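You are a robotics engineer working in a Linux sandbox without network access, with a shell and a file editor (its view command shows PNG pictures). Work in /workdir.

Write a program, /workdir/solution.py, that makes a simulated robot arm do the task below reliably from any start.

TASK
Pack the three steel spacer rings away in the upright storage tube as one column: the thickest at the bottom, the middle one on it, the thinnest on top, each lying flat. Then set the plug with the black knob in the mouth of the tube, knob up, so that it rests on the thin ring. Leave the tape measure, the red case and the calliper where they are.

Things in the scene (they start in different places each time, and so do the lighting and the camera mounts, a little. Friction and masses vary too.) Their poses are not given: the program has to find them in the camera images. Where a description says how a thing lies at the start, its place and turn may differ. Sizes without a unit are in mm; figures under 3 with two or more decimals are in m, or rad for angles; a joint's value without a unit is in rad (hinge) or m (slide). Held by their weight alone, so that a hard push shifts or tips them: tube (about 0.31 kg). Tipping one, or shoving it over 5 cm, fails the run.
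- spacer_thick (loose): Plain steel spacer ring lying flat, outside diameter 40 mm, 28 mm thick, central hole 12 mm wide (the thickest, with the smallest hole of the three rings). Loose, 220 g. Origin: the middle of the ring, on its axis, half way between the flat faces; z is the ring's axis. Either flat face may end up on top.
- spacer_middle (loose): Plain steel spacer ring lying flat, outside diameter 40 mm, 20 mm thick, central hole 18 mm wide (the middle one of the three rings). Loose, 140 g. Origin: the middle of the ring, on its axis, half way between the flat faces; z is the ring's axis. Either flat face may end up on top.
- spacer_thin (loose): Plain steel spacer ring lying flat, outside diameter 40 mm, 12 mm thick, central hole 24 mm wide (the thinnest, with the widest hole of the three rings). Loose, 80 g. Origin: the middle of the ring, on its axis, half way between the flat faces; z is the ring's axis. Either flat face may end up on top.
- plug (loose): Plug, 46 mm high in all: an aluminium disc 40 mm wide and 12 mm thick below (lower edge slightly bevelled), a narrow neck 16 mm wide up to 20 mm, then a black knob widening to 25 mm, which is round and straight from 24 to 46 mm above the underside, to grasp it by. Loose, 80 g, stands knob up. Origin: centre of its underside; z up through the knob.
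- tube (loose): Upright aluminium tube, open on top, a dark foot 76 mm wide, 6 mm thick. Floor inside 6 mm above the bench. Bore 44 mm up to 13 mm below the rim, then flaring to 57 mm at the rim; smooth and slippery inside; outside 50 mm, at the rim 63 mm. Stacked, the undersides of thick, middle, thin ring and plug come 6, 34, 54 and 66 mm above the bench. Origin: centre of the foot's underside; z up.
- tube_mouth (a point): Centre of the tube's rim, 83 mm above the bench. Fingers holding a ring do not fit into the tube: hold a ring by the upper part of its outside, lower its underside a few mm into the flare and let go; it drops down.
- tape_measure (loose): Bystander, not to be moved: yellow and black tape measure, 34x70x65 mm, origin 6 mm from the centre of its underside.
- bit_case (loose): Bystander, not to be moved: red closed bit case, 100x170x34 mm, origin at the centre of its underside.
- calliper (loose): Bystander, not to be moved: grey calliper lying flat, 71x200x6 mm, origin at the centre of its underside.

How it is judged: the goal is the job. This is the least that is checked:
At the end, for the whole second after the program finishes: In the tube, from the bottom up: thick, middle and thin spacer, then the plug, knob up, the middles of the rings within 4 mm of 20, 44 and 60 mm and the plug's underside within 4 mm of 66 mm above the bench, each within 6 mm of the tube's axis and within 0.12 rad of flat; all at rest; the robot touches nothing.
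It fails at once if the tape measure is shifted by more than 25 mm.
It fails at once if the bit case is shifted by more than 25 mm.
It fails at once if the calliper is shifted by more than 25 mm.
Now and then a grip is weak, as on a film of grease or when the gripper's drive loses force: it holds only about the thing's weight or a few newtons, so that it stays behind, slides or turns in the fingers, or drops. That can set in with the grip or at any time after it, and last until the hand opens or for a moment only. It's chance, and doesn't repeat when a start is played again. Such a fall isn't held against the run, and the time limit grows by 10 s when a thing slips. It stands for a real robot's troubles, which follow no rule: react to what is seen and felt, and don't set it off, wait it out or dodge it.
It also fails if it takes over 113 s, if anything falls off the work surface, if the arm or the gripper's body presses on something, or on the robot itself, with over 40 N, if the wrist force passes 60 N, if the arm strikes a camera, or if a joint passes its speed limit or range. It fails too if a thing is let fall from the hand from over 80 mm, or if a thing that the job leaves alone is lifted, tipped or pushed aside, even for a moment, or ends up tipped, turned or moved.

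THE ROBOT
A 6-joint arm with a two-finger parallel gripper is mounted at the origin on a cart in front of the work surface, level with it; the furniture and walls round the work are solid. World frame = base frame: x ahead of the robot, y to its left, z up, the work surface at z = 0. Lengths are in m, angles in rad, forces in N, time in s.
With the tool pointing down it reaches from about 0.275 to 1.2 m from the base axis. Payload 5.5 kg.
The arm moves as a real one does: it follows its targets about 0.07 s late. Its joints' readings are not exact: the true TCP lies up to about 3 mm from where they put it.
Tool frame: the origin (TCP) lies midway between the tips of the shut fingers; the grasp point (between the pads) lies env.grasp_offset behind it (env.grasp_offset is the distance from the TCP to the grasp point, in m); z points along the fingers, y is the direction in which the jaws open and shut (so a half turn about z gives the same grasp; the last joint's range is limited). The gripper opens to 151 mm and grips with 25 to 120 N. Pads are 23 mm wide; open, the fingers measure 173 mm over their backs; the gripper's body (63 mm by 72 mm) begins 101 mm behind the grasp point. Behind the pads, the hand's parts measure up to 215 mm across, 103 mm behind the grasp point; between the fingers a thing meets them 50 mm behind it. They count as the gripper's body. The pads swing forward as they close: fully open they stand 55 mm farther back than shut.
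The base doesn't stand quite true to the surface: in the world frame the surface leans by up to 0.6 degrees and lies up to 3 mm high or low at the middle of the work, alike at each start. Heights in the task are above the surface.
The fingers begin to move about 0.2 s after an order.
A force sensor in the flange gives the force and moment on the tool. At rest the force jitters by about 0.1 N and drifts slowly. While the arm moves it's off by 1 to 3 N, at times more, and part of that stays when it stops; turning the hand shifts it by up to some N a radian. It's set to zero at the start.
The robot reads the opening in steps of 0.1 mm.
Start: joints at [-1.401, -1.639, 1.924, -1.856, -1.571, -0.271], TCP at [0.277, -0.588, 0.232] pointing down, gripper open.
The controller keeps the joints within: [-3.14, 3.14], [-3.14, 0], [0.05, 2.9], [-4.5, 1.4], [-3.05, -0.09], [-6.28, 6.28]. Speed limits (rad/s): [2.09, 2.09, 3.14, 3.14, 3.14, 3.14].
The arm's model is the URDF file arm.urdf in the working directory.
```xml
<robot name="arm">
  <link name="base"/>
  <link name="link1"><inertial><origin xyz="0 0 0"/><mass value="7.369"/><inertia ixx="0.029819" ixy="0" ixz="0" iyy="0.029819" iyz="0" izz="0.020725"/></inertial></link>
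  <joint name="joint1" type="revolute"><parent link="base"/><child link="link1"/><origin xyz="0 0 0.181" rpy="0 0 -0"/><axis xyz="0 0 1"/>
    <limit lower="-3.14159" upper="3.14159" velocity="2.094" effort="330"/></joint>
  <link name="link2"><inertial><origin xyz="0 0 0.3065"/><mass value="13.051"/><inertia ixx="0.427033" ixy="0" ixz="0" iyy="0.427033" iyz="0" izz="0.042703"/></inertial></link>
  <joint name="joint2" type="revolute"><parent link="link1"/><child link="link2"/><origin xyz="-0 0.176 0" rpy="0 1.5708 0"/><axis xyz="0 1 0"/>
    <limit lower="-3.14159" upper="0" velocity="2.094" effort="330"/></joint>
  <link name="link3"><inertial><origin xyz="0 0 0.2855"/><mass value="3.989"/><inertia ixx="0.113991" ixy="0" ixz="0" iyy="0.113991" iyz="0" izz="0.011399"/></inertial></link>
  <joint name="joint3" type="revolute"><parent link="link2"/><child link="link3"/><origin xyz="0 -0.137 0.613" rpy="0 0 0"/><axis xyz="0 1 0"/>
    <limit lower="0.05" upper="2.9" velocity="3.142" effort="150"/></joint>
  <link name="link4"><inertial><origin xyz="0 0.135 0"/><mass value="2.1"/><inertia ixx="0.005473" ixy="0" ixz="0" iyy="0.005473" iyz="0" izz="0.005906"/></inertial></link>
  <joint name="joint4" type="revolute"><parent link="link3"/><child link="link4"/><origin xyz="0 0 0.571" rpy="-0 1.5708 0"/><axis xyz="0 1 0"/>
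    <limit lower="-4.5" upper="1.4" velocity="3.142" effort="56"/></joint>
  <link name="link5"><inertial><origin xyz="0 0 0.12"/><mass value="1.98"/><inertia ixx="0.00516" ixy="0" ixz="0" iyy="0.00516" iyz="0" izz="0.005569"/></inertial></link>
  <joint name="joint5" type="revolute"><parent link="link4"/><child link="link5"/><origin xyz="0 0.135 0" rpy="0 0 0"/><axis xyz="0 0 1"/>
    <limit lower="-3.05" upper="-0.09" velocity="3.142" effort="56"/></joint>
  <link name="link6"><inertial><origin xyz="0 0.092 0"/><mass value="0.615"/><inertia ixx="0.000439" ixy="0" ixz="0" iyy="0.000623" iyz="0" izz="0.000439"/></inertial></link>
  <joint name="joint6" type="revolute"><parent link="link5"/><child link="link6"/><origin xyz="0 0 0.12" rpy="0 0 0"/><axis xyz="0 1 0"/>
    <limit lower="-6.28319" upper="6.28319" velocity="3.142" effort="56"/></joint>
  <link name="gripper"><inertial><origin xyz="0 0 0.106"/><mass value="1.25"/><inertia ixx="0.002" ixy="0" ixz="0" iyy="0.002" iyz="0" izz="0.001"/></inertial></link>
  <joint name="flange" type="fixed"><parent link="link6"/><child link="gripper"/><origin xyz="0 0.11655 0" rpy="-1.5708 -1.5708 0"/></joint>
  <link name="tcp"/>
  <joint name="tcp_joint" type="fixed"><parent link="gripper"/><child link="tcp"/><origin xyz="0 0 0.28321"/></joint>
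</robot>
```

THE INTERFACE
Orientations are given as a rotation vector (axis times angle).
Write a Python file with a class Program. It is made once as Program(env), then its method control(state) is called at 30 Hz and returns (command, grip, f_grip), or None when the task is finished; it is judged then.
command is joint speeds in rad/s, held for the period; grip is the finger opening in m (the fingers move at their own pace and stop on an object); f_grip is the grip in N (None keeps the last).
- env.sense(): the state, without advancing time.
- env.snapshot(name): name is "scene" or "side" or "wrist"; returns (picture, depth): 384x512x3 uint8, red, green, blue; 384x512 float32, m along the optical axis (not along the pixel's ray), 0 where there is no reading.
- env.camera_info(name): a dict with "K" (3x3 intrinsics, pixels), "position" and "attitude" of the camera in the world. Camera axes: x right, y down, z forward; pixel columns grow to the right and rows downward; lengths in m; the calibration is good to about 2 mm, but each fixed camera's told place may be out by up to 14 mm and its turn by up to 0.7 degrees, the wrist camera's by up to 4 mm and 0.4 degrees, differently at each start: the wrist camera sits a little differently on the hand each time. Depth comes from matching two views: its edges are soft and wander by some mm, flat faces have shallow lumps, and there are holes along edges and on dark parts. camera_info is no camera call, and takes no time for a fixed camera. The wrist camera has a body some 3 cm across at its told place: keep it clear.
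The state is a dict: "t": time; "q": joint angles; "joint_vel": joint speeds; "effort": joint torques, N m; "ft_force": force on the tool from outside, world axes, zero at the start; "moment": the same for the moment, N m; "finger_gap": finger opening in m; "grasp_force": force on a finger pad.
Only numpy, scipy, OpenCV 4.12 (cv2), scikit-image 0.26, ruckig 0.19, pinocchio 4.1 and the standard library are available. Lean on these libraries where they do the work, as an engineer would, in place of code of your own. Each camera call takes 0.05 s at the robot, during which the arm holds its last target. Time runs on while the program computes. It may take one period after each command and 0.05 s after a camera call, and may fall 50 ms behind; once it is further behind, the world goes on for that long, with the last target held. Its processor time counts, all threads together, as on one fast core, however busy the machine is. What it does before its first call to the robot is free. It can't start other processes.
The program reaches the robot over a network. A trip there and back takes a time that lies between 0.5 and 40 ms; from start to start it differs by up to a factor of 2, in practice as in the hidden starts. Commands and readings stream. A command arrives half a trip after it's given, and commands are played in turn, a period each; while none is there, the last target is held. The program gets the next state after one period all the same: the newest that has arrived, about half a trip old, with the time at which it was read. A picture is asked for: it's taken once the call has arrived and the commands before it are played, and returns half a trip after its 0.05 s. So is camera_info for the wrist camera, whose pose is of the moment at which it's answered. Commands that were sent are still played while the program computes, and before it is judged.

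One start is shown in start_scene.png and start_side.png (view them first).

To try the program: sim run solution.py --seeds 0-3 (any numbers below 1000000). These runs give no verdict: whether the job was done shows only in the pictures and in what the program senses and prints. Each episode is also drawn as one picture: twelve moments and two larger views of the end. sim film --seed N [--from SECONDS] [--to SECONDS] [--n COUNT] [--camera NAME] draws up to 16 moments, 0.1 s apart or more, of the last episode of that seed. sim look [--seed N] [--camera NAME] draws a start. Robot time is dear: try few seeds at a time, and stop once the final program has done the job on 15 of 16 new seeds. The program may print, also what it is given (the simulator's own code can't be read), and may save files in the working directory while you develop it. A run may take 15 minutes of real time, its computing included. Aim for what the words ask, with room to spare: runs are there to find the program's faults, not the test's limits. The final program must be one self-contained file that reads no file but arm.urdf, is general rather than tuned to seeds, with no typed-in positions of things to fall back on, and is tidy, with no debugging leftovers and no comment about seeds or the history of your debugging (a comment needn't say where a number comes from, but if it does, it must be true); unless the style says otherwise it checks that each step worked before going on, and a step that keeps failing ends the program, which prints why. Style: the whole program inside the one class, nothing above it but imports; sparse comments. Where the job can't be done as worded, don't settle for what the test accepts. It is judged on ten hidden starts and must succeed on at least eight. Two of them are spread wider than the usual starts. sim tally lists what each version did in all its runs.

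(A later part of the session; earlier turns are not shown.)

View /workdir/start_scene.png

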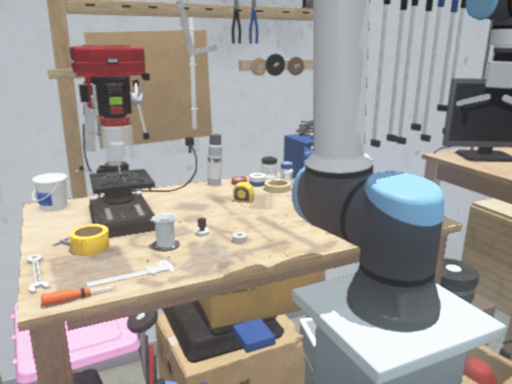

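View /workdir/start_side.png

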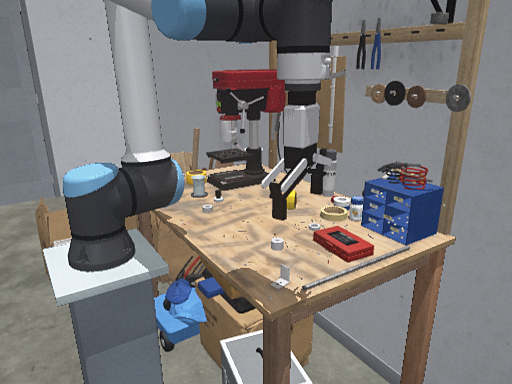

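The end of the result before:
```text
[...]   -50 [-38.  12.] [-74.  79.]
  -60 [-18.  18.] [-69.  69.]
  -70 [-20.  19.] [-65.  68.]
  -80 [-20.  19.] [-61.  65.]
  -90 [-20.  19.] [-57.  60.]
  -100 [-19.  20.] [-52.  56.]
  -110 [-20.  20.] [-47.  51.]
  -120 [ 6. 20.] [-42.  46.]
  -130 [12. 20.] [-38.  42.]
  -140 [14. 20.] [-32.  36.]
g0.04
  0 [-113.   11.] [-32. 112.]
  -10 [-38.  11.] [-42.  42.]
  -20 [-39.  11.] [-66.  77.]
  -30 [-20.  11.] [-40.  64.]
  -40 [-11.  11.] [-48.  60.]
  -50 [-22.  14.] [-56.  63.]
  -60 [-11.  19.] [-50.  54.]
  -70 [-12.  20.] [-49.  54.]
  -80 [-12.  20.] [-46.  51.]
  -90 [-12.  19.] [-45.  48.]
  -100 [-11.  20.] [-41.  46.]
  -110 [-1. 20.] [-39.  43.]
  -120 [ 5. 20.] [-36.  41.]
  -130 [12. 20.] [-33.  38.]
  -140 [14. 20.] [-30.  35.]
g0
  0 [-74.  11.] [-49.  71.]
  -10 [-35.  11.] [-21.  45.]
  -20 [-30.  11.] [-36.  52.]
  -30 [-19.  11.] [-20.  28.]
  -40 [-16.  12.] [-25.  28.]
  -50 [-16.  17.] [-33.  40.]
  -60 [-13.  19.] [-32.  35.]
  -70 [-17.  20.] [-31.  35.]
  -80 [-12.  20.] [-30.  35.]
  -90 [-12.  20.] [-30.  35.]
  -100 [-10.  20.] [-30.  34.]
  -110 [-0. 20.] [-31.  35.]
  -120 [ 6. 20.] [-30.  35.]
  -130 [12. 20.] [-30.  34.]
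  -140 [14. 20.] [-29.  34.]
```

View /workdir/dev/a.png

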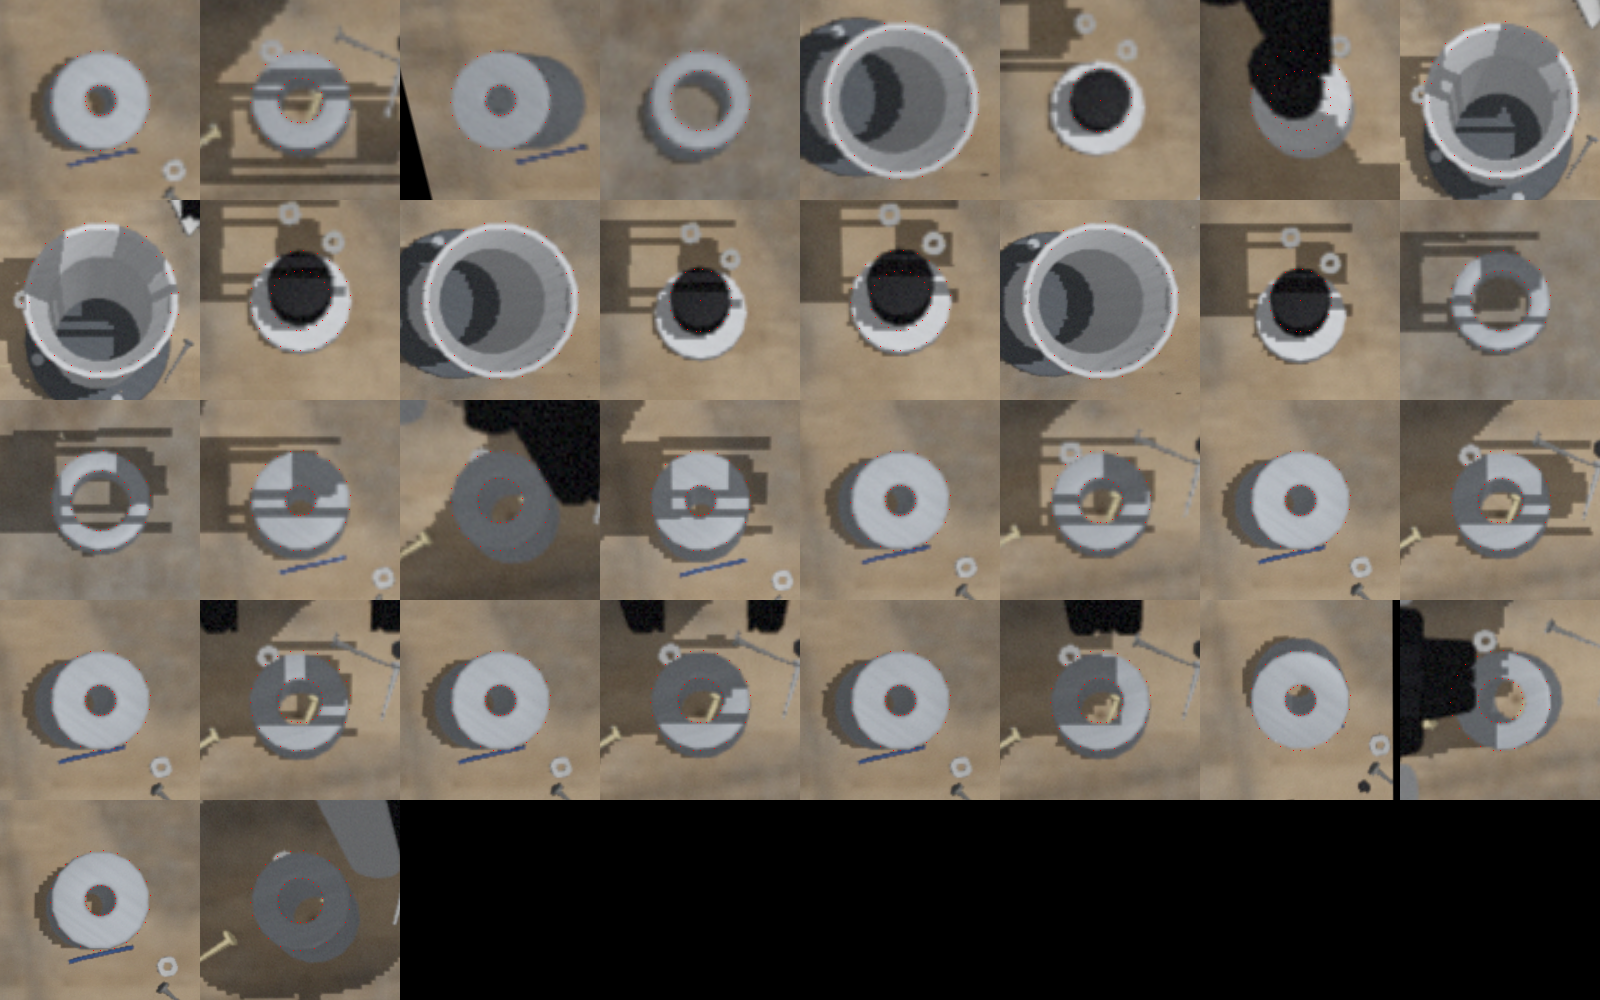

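```bash
cd /workdir; cat > solution.py <<'E'
from collections import namedtuple
from types import SimpleNamespace

import cv2
import numpy as np
import pinocchio as pin
import ruckig
from scipy import ndimage, optimize, spatial
from scipy.spatial.transform import Rotation


class Program:
    """Packs three rings and a plug into a tube, guided by the wrist camera.

    Steps are generators that yield joint speeds. A hand pose is (x, y, z, yaw, tilt),
    where tilt turns the hand about the axis along which the jaws open.
    """

    class Setback(Exception):
        """A step went wrong and may be tried again."""

    class Failure(Exception):
        """The job cannot go on."""

    # inner and outer are radii of the top face, bite is how far down the pads reach,
    # seat is the underside's height when packed, body lists (r0, r1, z0, z1) sections.
    Part = namedtuple("Part", "name height inner outer bite seat body")
    THICK = Part("thick ring", .028, .006, .020, .015, .006, ((.006, .020, 0, .028),))
    MIDDLE = Part("middle ring", .020, .009, .020, .012, .034, ((.009, .020, 0, .020),))
    THIN = Part("thin ring", .012, .012, .020, .007, .054, ((.012, .020, 0, .012),))
    PLUG = Part("plug", .046, 0, .0125, .020, .066,
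                ((-.020, .020, 0, .012), (-.008, .008, 0, .024), (-.0125, .0125, .022, .046)))
    TUBE = Part("tube", .083, .0285, .0315, 0, 0, ((0, .038, 0, .006), (0, .0315, 0, .083)))
    STACK = (THICK, MIDDLE, THIN, PLUG)

    DT = 1 / 30
    TRIES = 6
    OPEN, READY, GRIP_FORCE = .151, .056, 60
    HOVER = .13
    # Viewpoints that cover the bench between them, and a waypoint over its open front.
    SURVEY = ((.54, -.25, .28), (.52, .12, .28), (.66, .05, .28), (.66, -.25, .28), (.38, .30, .28))
    DETOUR = (.42, 0)
    # Speed, acceleration and jerk.
    FREE, LOADED, GENTLE, CREEP = (.5, 1.5, 10), (.25, .8, 6), (.04, .4, 6), (.004, .1, 4)
    TURN = (2., 5., 30.)

    def __init__(self, env):
        self.env = env
        self.model = pin.buildModelFromUrdf("arm.urdf")
        self.data = self.model.createData()
        self.tcp = self.model.getFrameId("tcp")
        self.state = env.sense()
        self.q = np.array(self.state["q"])
        hand = self.forward(self.q)
        self.pose = np.r_[hand.translation, np.arctan2(hand.rotation[1, 0], hand.rotation[0, 0]), 0]
        info = env.camera_info("wrist")
        self.K = info["K"]
        self.hand_eye = hand.inverse() * self.camera_pose(info)
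        self.rays = self.pixel_rays(self.K)
        self.grip = self.OPEN
        self.held = None
        self.height_known = False
        self.places = {}
        self.obstacles = np.empty((0, 3))
        self.steps = self.job()

    def control(self, state):
        self.state = state
        try:
            return next(self.steps), self.grip, self.GRIP_FORCE
        except StopIteration:
            self.say("done: the column is packed")
        except self.Failure as why:
            self.say(f"giving up: {why}")
        return None

    def say(self, text):
        print(f"[{self.state['t']:5.1f} s] {text}")

    # ---- The job

    def job(self):
        self.map_tall_things()
        views = yield from self.survey()
        yield from self.calibrate_camera()
        for view in views:
            self.remember(self.measure(view.shot))
        for part in self.STACK:
            yield from self.pack(part)

    def survey(self):
        views, scores = [], {}
        for spot in self.SURVEY:
            yield from self.move(np.r_[spot, 0, 0])
            view = yield from self.look()
            views.append(view)
            for part in self.STACK + (self.TUBE,):
                place, score = self.find(view, part, spot, .45)
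                if place is not None and score > scores.get(part, 0):
                    self.places[part], scores[part] = place, score
            missing = [part.name for part in self.STACK + (self.TUBE,) if part not in scores]
            if len(views) > 1 and not missing:
                return views
        raise self.Failure("cannot find the " + ", ".join(missing))

    def calibrate_camera(self):
        """Sees the tube before and after a half turn of the hand; the truth lies midway."""
        self.grip = self.READY
        tube = self.places[self.TUBE]
        above = tube + [0, 0, self.HOVER]
        sweeps = [np.linspace(yaw, yaw + turn, 7)
                  for yaw in np.radians(range(-90, 91, 30)) for turn in (np.pi, -np.pi)]
        sweep = max(sweeps, key=lambda yaws: min(
            self.clearance([np.r_[above, yaw, 0] for yaw in yaws]), .04) - .002 * np.abs(yaws[[0, -1]]).sum())
        views = []
        for yaw in sweep[[0, -1]]:
            yield from self.move(np.r_[above, yaw, 0])
            views.append((yield from self.look()))
        hand = self.frame(self.pose).rotation
        first, second = (view.normal for view in views)
        self.hand_eye.rotation = pin.exp3(hand.T @ np.cross(second, first) / 2) @ self.hand_eye.rotation
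        first, second = (self.find(self.measure(view.shot), self.TUBE, tube)[0] for view in views)
        if first is None or second is None or np.linalg.norm(first - second) > .025:
            raise self.Failure("the views of the tube do not agree")
        self.hand_eye.translation = self.hand_eye.translation + hand.T @ (first - second) / 2
        self.places[self.TUBE] = (first + second) / 2

    def calibrate_height(self, place, yaw):
        """Feels the bench with the fingertips to fix the camera's height on the hand."""
        level = place[2] - self.retreat(self.grip)
        yield from self.move(np.r_[place[:2], level + .006, yaw, 0])
        touched = yield from self.touch_down(.012)
        if touched is None:
            raise self.Setback("did not feel the bench")
        error = touched - level
        self.hand_eye.translation = self.hand_eye.translation - [0, 0, error]
        self.places = {part: spot + [0, 0, error] for part, spot in self.places.items()}
        self.obstacles[:, 2] += error
        self.height_known = True

    def pack(self, part):
        for _ in range(self.TRIES):
            try:
                yield from self.fetch(part)
                yield from self.deliver(part)
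            except self.Setback as why:
                self.say(f"{part.name}: {why}")
                yield from self.recover(part)
            if self.near_tube(self.places[part]) and (yield from self.check_tube(part)):
                self.say(f"{part.name} is seated")
                return
        raise self.Failure(f"the {part.name} is not in the tube after {self.TRIES} tries")

    def fetch(self, part):
        self.forget(self.places[part], .032)
        place = yield from self.locate(part)
        yaw = self.pose[3]
        if not self.height_known:
            yield from self.calibrate_height(place, yaw)
            place = self.places[part]
        yield from self.move(np.r_[place + [0, 0, self.hang(part)], yaw, 0])
        yield from self.close_on(part, 2 * part.outer)
        yield from self.shift(.025, self.LOADED)
        yield from self.check_hold(part)

    def locate(self, part):
        """Ends over the part, turned for the grasp, and returns where it stands."""
        for _ in range(3):
            self.grip = self.READY
            place = self.places[part]
            yaw = self.best_yaw(place + [0, 0, self.hang(part)])
            yield from self.travel(np.r_[place + [0, 0, self.HOVER], yaw, 0])
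            seen, _ = self.find((yield from self.look()), part, place)
            if seen is None:
                yield from self.search(part)
                continue
            self.places[part] = seen
            if np.linalg.norm(seen - place) < .012:
                return seen
        raise self.Setback("no steady view of it")

    def deliver(self, part):
        tube = self.places[self.TUBE]
        yaw = self.best_yaw(tube + [0, 0, self.HOVER])
        away = self.pose[:2] - tube[:2]
        beside = tube[:2] + away * min(1, .075 / np.linalg.norm(away))
        over_rim = tube[2] + self.TUBE.height + self.hang(part) + .012
        yield from self.travel(np.r_[beside, over_rim, yaw, 0])
        offset = yield from self.check_hold(part)
        yield from self.move(np.r_[tube[:2], over_rim - min(offset[2], 0), yaw, 0], self.LOADED)
        if part is self.PLUG:
            seated = tube[2] + part.seat + self.hang(part) - offset[2]
            yield from self.lower_to(seated + .003)
            if (yield from self.touch_down(.006)) is None:
                raise self.Setback("did not feel it land on the thin ring")
        else:
            yield from self.lower_to(tube[2] + self.TUBE.height + .002 - self.retreat(2 * part.outer))
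        self.places[part] = tube
        yield from self.release()

    def check_tube(self, part):
        """True if the part is seated, False if it is not in the tube."""
        self.grip = self.READY
        tube = self.places[self.TUBE]
        above = tube + [0, 0, self.HOVER + (.02 if part is self.PLUG else 0)]
        yield from self.travel(np.r_[above, self.best_yaw(above), 0])
        view = yield from self.look()
        seen, _ = self.find(view, self.TUBE, tube)
        if seen is not None:
            self.places[self.TUBE] = seen
        if self.is_on_top(view, part):
            return True
        index = self.STACK.index(part)
        if self.is_on_top(view, self.STACK[index - 1] if index else None):
            return False
        raise self.Failure(f"the {part.name} is askew in the tube")

    # ---- Recovery

    def recover(self, part):
        if self.holding():
            yield from self.set_down(part)
        else:
            if self.held:
                self.places[part] = np.r_[self.pose[:2], self.places[part][2]]
            self.held = None
            self.grip = self.READY
            yield from self.wait(.4)

    def set_down(self, part):
        raise self.Failure("todo set_down")
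        yield

    def search(self, part):
        self.grip = self.OPEN
        last = np.r_[self.places[part][:2], .2]
        for spot in (last,) + self.SURVEY:
            yield from self.travel(np.r_[spot, self.best_yaw(spot) if spot is last else 0, 0])
            view = yield from self.look()
            place, _ = self.find(view, part, spot, .45)
            if place is not None:
                self.places[part] = place
                return
        raise self.Failure(f"cannot find the {part.name}")

    def near_tube(self, point):
        return np.linalg.norm(point[:2] - self.places[self.TUBE][:2]) < .06

    # ---- Gripper

    @staticmethod
    def retreat(gap):
        """How far the fingertips stand behind the TCP; they swing on an arc."""
        return .08 - np.sqrt(.08 ** 2 - (gap / 2) ** 2)

    def hang(self, part):
        """Distance from the TCP down to the underside of a properly held part."""
        return part.height - part.bite - self.retreat(2 * part.outer)

    def holding(self):
        return self.held is not None and abs(self.state["finger_gap"] - self.held.width) < .004

    def close_on(self, part, width):
        self.grip = 0
        yield from self.wait(.35)
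        gaps = []
        while len(gaps) < 45 and (len(gaps) < 4 or np.ptp(gaps[-4:]) > .0002):
            gaps.append(self.state["finger_gap"])
            yield np.zeros(6)
        if abs(gaps[-1] - width) > .003:
            raise self.Setback(f"the fingers closed to {gaps[-1] * 1000:.1f} mm")
        self.held = SimpleNamespace(part=part, width=gaps[-1], hang=self.hang(part))

    def release(self):
        self.grip = self.held.width + .014
        self.held = None
        for _ in range(60):
            yield np.zeros(6)
            if self.state["finger_gap"] > self.grip - .002:
                return
        raise self.Failure("the fingers do not open")

    def check_hold(self, part):
        """Looks at the held part and returns its offset from where it should hang."""
        view = yield from self.look()
        hand = self.frame(self.pose)
        expected = hand.translation + [0, 0, part.height / 2 - self.hang(part)]
        local = (view.points - expected) @ hand.rotation
        inside = (np.abs(local) < [.03, part.outer - .003, part.height / 2 + .012]).all(-1)
        points = view.points[inside & view.smooth]
        if len(points) < 100:
            raise self.Setback("it is not in the hand")
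        centre, axis, share = self.fit(part, points, expected, [0, 0, 1])
        offset = centre - expected
        self.say(f"DBG hold {(offset*1e3).round(1)} {axis.round(3)} {share:.2f} {len(points)} gap {self.state['finger_gap']:.4f} f {self.state['grasp_force']:.1f}")
        if np.linalg.norm(offset[:2]) > .003 or abs(offset[2]) > .006 or np.linalg.norm(axis[:2]) > .1:
            raise self.Setback("it has shifted in the fingers")
        return offset

    # ---- Motion

    def forward(self, q):
        pin.framesForwardKinematics(self.model, self.data, q)
        return self.data.oMf[self.tcp].copy()

    @staticmethod
    def frame(pose):
        turn = pin.rpy.rpyToMatrix(np.pi, pose[4], pose[3])
        return pin.SE3(turn, np.array(pose[:3], float))

    def inverse(self, pose, q):
        goal = self.frame(pose)
        for _ in range(12):
            error = pin.log6(self.forward(q).actInv(goal)).vector
            if np.abs(error).max() < 1e-5:
                if (q > self.model.lowerPositionLimit + .03).all() and (q < self.model.upperPositionLimit - .03).all():
                    return q
                break
            q = q + np.linalg.solve(pin.computeFrameJacobian(self.model, self.data, q, self.tcp), error)
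        raise self.Failure(f"cannot reach {np.round(pose, 3)}")

    def plan(self, goal, limits):
        """A straight move, one row of pose and joint angles per period."""
        request = ruckig.InputParameter(5)
        request.current_position, request.target_position = list(self.pose), list(goal)
        request.max_velocity, request.max_acceleration, request.max_jerk = (
            [along, along, along, turn, turn / 2] for along, turn in zip(limits, self.TURN))
        request.synchronization = ruckig.Synchronization.Phase
        trajectory = ruckig.Trajectory(5)
        ruckig.Ruckig(5).calculate(request, trajectory)
        periods = trajectory.duration / self.DT
        while True:
            rows = [np.r_[self.pose, self.q]]
            for t in np.linspace(0, trajectory.duration, int(periods) + 2)[1:]:
                pose = trajectory.at_time(t)[0]
                rows.append(np.r_[pose, self.inverse(pose, rows[-1][5:])])
            rows = np.array(rows)
            load = (np.abs(np.diff(rows[:, 5:], axis=0)) / self.DT / self.model.velocityLimit).max()
            if load < .75:
                return rows
            periods *= load / .7

    def move(self, goal, limits=FREE, stop_force=None):
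        """Returns True if a push from below stopped the move; brakes if the load is lost."""
        rows = self.plan(goal, limits)
        resting = self.state["ft_force"][2]
        index, rate, lost = 0, 1, False
        while index < len(rows) - 1 and rate > 0:
            if stop_force and self.state["ft_force"][2] - resting > stop_force:
                return True
            lost = lost or (self.held is not None and not self.holding())
            rate -= .125 * lost
            index = min(index + rate, len(rows) - 1)
            row = np.array([np.interp(index, range(len(rows)), column) for column in rows.T])
            speeds = (row[5:] - self.q) / self.DT
            self.pose, self.q = row[:5], row[5:]
            yield speeds
        if lost:
            raise self.Setback("it slipped out of the fingers")
        return False

    def shift(self, rise, limits=FREE, stop_force=None):
        return (yield from self.move(self.pose + [0, 0, rise, 0, 0], limits, stop_force))

    def lower_to(self, level):
        if (yield from self.shift(level - self.pose[2], self.GENTLE, 7)):
            yield from self.shift(.015, self.LOADED)
            raise self.Setback("it met something on the way down")

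    def touch_down(self, depth):
        """Creeps down to a light contact and returns the TCP's height there, or None."""
        yield from self.wait(.15)
        if not (yield from self.shift(-depth, self.CREEP, 3)):
            return None
        level = self.forward(self.state["q"]).translation[2]
        yield from self.shift(level + .0003 - self.pose[2], self.GENTLE)
        return level

    def wait(self, seconds):
        for _ in range(round(seconds / self.DT)):
            yield np.zeros(6)

    def travel(self, goal):
        """Goes up, across and down, by the lowest way that clears the obstacles."""
        limits = self.LOADED if self.held else self.FREE
        if np.linalg.norm(goal[:2] - self.pose[:2]) < .005 and np.abs(goal - self.pose)[3:].max() < .05:
            yield from self.move(goal, limits)
            return
        lowest = self.pose[2] if self.held else max(self.pose[2], goal[2])
        routes = []
        for via in ([], [np.r_[self.DETOUR, 0, (self.pose[3:] + goal[3:]) / 2]]):
            for level in np.arange(lowest, max(lowest, .19) + .01, .02):
                route = np.array([self.pose] + via + [goal])
                route[:, 2] = level
                poses = np.vstack([np.linspace(a, b, 2 + int(np.abs((b - a) * [40, 40, 0, 4, 4]).max()))
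                                   for a, b in zip(route, route[1:])])
                routes.append((self.clearance(poses), route))
                if routes[-1][0] > .014:
                    break
            if routes[-1][0] > .014:
                break
        room, route = max(routes, key=lambda option: option[0])
        if room <= 0:
            raise self.Failure(f"no free way to {np.round(goal[:3], 3)}")
        for pose in list(route) + [goal]:
            if np.abs(pose - self.pose).max() > 1e-4:
                yield from self.move(pose, limits)

    # ---- Obstacles

    def clearance(self, poses):
        """Least distance from the obstacles to the hand, modelled as boxes, over some poses."""
        gap = self.held.width if self.held else self.grip
        tip, half = -self.retreat(gap), gap / 2
        boxes = [(-.012, .012, half + .012, tip - .05, tip),
                 (-.012, .012, half + .022, tip - .05, tip - .025),
                 (-.021, .021, half + .040, tip - .13, tip - .042),
                 (-.055, .055, .055, -.45, -.12),
                 (0, .115, .025, -.25, -.2)]
        if self.held:
            boxes.append((-.022, .022, .022, tip, self.held.hang))
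        x0, x1, y, z0, z1 = np.array(boxes).T
        low, high = np.c_[x0, -y, z0][:, None], np.c_[x1, y, z1][:, None]
        room = .05
        for pose in poses:
            local = (self.obstacles - pose[:3]) @ self.frame(pose).rotation
            local = local[(np.abs(local[:, 0]) < .17) & (np.abs(local[:, 1]) < half + .09) & (local[:, 2] < .08)]
            if len(local):
                outside = np.maximum(low - local, local - high)
                distance = np.linalg.norm(np.maximum(outside, 0), axis=-1) + np.minimum(outside.max(-1), 0)
                room = min(room, distance.min())
        return room

    def best_yaw(self, point):
        yaws = np.r_[self.pose[3], np.radians(range(-180, 181, 15))]
        return max(yaws, key=lambda yaw: min(self.clearance([np.r_[point, yaw, 0]]), .025)
                   - .002 * abs(yaw - self.pose[3]) - .001 * abs(yaw))

    def add_obstacles(self, points, cell):
        cells = np.round(points / cell).astype(int)
        _, first, count = np.unique(cells @ [1 << 24, 1 << 12, 1], return_index=True, return_counts=True)
        self.obstacles = np.vstack([self.obstacles, points[first[count > 1]]])

    def map_tall_things(self):
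        for name in ("scene", "side"):
            _, depth = self.env.snapshot(name)
            info = self.env.camera_info(name)
            camera = self.camera_pose(info)
            points = (self.pixel_rays(info["K"]) * depth[..., None])[self.smooth(depth, .04)]
            points = points @ camera.rotation.T + camera.translation
            self.add_obstacles(points[((points > [.4, -.45, .15]) & (points < [1.1, .7, .8])).all(1)], .02)

    def remember(self, view):
        self.add_obstacles(view.points[view.smooth & (view.height > .004) & ~view.hand], .006)
        angles = np.linspace(0, 2 * np.pi, 32, endpoint=False)
        rim = np.c_[self.TUBE.outer * np.cos(angles), self.TUBE.outer * np.sin(angles), np.full(32, self.TUBE.height)]
        self.obstacles = np.vstack([self.obstacles, self.places[self.TUBE] + rim])

    def forget(self, place, radius):
        if not self.near_tube(place):
            self.obstacles = self.obstacles[np.linalg.norm(self.obstacles[:, :2] - place[:2], axis=1) > radius]

    # ---- Vision

    @staticmethod
    def camera_pose(info):
        return pin.SE3(Rotation.from_rotvec(info["attitude"]).as_matrix(), np.array(info["position"]))

    @staticmethod
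    def pixel_rays(K):
        row, column = np.mgrid[:384, :512]
        return (np.dstack([column, row, np.ones_like(row)]) @ np.linalg.inv(K).T).astype(np.float32)

    @staticmethod
    def smooth(depth, step):
        """Pixels that have a reading and are not on a depth edge."""
        kernel = np.ones((3, 3), np.uint8)
        nearest = cv2.erode(np.where(depth > 0, depth, np.float32(9)), kernel)
        return (depth > 0) & (cv2.dilate(depth, kernel) - nearest < step)

    def look(self):
        yield from self.wait(.17)
        return self.measure((*self.env.snapshot("wrist"), self.frame(self.pose)))

    def measure(self, shot):
        """Turns a wrist picture into world points and heights above the bench."""
        picture, depth, hand = shot
        camera = hand * self.hand_eye
        points = (self.rays * depth[..., None]) @ camera.rotation.T + camera.translation
        sample = points[::5, ::5][depth[::5, ::5] > 0]
        terms, plane = np.c_[sample[:, :2], np.ones(len(sample))], np.zeros(3)
        for tolerance in (.015, .006, .003, .0015):
            flat = np.abs(sample[:, 2] - terms @ plane) < tolerance
            plane = np.linalg.lstsq(terms[flat], sample[flat, 2], rcond=None)[0]
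        normal = np.r_[-plane[:2], 1]
        local = np.abs((points - hand.act(np.array([0, 0, -.1]))) @ hand.rotation)
        own = (depth > 0) & (local[..., 0] < .035) & (local[..., 1] < .12) & (local[..., 2] < .1)
        own = cv2.dilate(own.astype(np.uint8), np.ones((7, 7), np.uint8)) > 0
        height = np.where(depth > 0, points @ normal - plane[2], np.nan).astype(np.float32)
        return SimpleNamespace(shot=shot, picture=picture, camera=camera, points=points, height=height,
                               plane=plane, normal=normal, hand=own, smooth=self.smooth(depth, .01))

    def sample(self, view, image, xy, level, mode=cv2.INTER_LINEAR):
        """The image's values at a grid of places that lie `level` above the bench."""
        points = np.dstack([xy, xy @ view.plane[:2] + view.plane[2] + level])
        pixels = (points - view.camera.translation) @ (view.camera.rotation @ self.K.T)
        pixels = (pixels[..., :2] / pixels[..., 2:]).astype(np.float32)
        return cv2.remap(image, pixels, None, mode, borderValue=(np.nan,) * 3)

    def find(self, view, part, around, reach=.06):
        """Matches the top face of an upright part; returns its place on the bench and a score."""
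        cell = .002 if reach > .1 else .001
        span = np.arange(-reach - .04, reach + .04, cell)
        grid = np.dstack(np.meshgrid(span, span)) + around[:2]
        height = np.where(view.hand, np.float32(np.nan), view.height)
        rise = self.sample(view, height, grid, part.height, cv2.INTER_NEAREST) - part.height
        valid = np.isfinite(rise).astype(np.float32)
        span = cell * np.arange(-round(.04 / cell), round(.04 / cell) + 1)
        radius = np.hypot(*np.meshgrid(span, span))

        def share(mask, r0, r1, least):
            kernel = ((radius >= r0) & (radius <= r1)).astype(np.float32)
            kernel /= kernel.sum()
            seen = cv2.filter2D(valid, -1, kernel)
            return cv2.filter2D(mask.astype(np.float32), -1, kernel) / np.maximum(seen, least)

        if part is self.TUBE:
            face = share(np.abs(rise + .004) < .009, .024, .030, .7)
            hole = share(rise > -.008, .014, .019, .3)
        elif part is self.PLUG:
            face = share(np.abs(rise) < .004, 0, part.outer - .002, .5)
            hole = 1 - np.minimum(1, 4 * share(np.abs(rise + .034) < .004, .016, .026, .5))
        else:
            face = share(np.abs(rise) < .0035, part.inner + .0015, part.outer - .0015, .85)
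            hole = share(rise > -.003, 0, part.inner - .003, .5) / 2 + share(rise > .006, 0, part.outer, .5)
        score = face - hole - share(rise > -.004, part.outer + .004, part.outer + .008, .5)
        best = np.unravel_index(score.argmax(), score.shape)
        self.say(f"DBG find {part.name} {score[best]:.2f} {grid[best].round(3)}") if score[best] > .45 or reach < .1 else 0
        if score[best] < .7:
            return None, 0
        xy = self.centre_on_edges(view, part, grid[best])
        return np.r_[xy, xy @ view.plane[:2] + view.plane[2]], score[best]

    def centre_on_edges(self, view, part, xy):
        """Shifts the circles of the part's top face onto the picture's edges."""
        angles = np.linspace(0, 2 * np.pi, 72, endpoint=False)
        radii = np.add.outer([r for r in (part.inner, part.outer) if r], [-.0006, .0006]).ravel()
        circles = radii[:, None, None] * np.c_[np.cos(angles), np.sin(angles)]
        picture = view.picture.astype(np.float32)

        def cost(shift):
            colours = self.sample(view, picture, xy + shift + circles, part.height)
            return -np.nansum(np.sqrt(np.linalg.norm(colours[::2] - colours[1::2], axis=-1)))

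        coarse = optimize.brute(cost, [(-.003, .003)] * 2, Ns=7, finish=None)
        return xy + coarse + optimize.brute(lambda shift: cost(coarse + shift), [(-.0006, .0006)] * 2, Ns=7, finish=None)

    @staticmethod
    def surface_distance(part, points, centre, axis):
        along = (points - centre) @ axis
        radial = np.linalg.norm(points - centre - along[:, None] * axis, axis=1)
        r0, r1, z0, z1 = np.array(part.body).T[..., None]
        along = along + part.height / 2
        dr, dz = np.maximum(r0 - radial, radial - r1), np.maximum(z0 - along, along - z1)
        return (np.hypot(np.maximum(dr, 0), np.maximum(dz, 0)) + np.minimum(np.maximum(dr, dz), 0)).min(0)

    def fit(self, part, points, centre, axis):
        """Fits the part's shape to points; returns centre, axis and the share of points on it."""
        points = points[::len(points) // 300 + 1]

        def unpack(x):
            return centre + x[:3] * .001, pin.exp3(x[3:] * .05) @ np.array(axis, float)

        def residuals(x):
            return np.r_[self.surface_distance(part, points, *unpack(x)) * 1000, .02 * x]

        result = optimize.least_squares(residuals, np.zeros(6), loss="cauchy", max_nfev=25, ftol=1e-3)
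        return *unpack(result.x), np.mean(np.abs(result.fun[:-6]) < 1.5)

    def is_on_top(self, view, part):
        """Whether the seated part (None: the tube's floor) is what shows inside the tube."""
        radial = np.linalg.norm(view.points[..., :2] - self.places[self.TUBE][:2], axis=-1)
        if part is None:
            faces = [(0, .017, self.THICK.seat)]
        elif part is self.PLUG:
            faces = [(0, .010, part.seat + part.height), (.015, .019, part.seat + part.body[0][3])]
        else:
            faces = [(part.inner + .002, .018, part.seat + part.height)]
        for r0, r1, level in faces:
            errors = view.height[view.smooth & ~view.hand & (radial >= r0) & (radial < r1)] - level
            self.say(f"DBG top {level} {len(errors)} {np.mean(np.abs(errors) < .003):.2f} {np.median(errors)*1e3:.1f}")
            if len(errors) < 30 or np.mean(np.abs(errors) < .003) < .6:
                return False
        return True
E
cat > dev/wrap.txt <<'E'

import pickle, time
_P=Program
class Program(_P):
    def __init__(s,env):
        s.log=[];s.tr=[];s.msg=[]
        super().__init__(env)
    def look(s):
        v=yield from super().look()
        s.log.append(dict(t=s.state['t'],rgb=v.shot[0],dep=v.shot[1],pose=s.pose.copy(),he=s.hand_eye.homogeneous.copy(),places={p.name:x.copy() for p,x in s.places.items()},held=s.held.part.name if s.held else None))
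        return v
    def control(s,st):
        s.tr.append((st,s.pose.copy(),s.grip))
        try: r=super().control(st)
        except Exception:
            import traceback; print(traceback.format_exc()); r=None
        if r is None:
            n='dev/logs/%d.pkl'%(time.time()*100%1e8)
            print(n,'hand_eye',(s.hand_eye.translation*1e3).round(1),{p.name:(x*1e3).round(1).tolist() for p,x in s.places.items()})
            pickle.dump(dict(log=s.log,tr=s.tr,K=s.K,obs=s.obstacles),open(n,'wb'))
        return r
E
mkdir -p dev/logs; cat solution.py dev/wrap.txt > dev/run.py; sim run dev/run.py --seeds 0
```

```text
seed 0: ran (27.73 s, 0.93 s of it while the program computed)
  peaks (forces smoothed over 0.04 s; joint_speed as a share of its limit): {'wrist_N': 15.78, 'joint_speed': 0.62}
  printed:
    [  1.5 s] DBG find thick ring 0.94 [ 0.592 -0.168]
    [  1.5 s] DBG find middle ring 0.93 [ 0.53  -0.274]
    [  3.4 s] DBG find thick ring 0.97 [ 0.592 -0.166]
    [  3.4 s] DBG find thin ring 0.92 [0.36  0.272]
    [  3.4 s] DBG find plug 0.97 [0.556 0.148]
    [  3.4 s] DBG find tube 0.91 [0.622 0.234]
    [  7.2 s] DBG find tube 0.95 [0.623 0.231]
    [  7.2 s] DBG find tube 0.94 [0.624 0.237]
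    [  8.9 s] DBG find thick ring 1.00 [ 0.592 -0.168]
    [ 12.7 s] thick ring: the fingers closed to 36.5 mm
    [ 14.0 s] DBG find thick ring 0.99 [ 0.593 -0.168]
    [ 15.3 s] thick ring: the fingers closed to 36.5 mm
    [ 16.7 s] DBG find thick ring 0.99 [ 0.593 -0.168]
    [ 18.0 s] thick ring: the fingers closed to 36.5 mm
    [ 19.4 s] DBG find thick ring 0.99 [ 0.594 -0.168]
    [ 20.7 s] thick ring: the fingers closed to 36.5 mm
    [ 22.0 s] DBG find thick ring 0.99 [ 0.594 -0.168]
    [ 23.4 s] thick ring: the fingers closed to 36.5 mm
    [ 24.7 s] DBG find thick ring 0.99 [ 0.594 -0.169]
    [ 26.0 s] thick ring: the fingers closed to 36.5 mm
    [ 26.4 s] giving up: the thick ring is not in the tube after 6 tries
    dev/logs/21852452.pkl hand_eye [  96.    -6.1 -222.2] {'thick ring': [595.2, -169.2, 1.5], 'middle ring': [529.0, -274.6, 1.6], 'thin ring': [359.2, 272.4, 1.3], 'plug': [558.2, 146.8, 0.4], 'tube': [623.9, 234.9, 0.9]}
seed 0 drawn, picture: /workdir/pics/film_3_0.png
1 run
```

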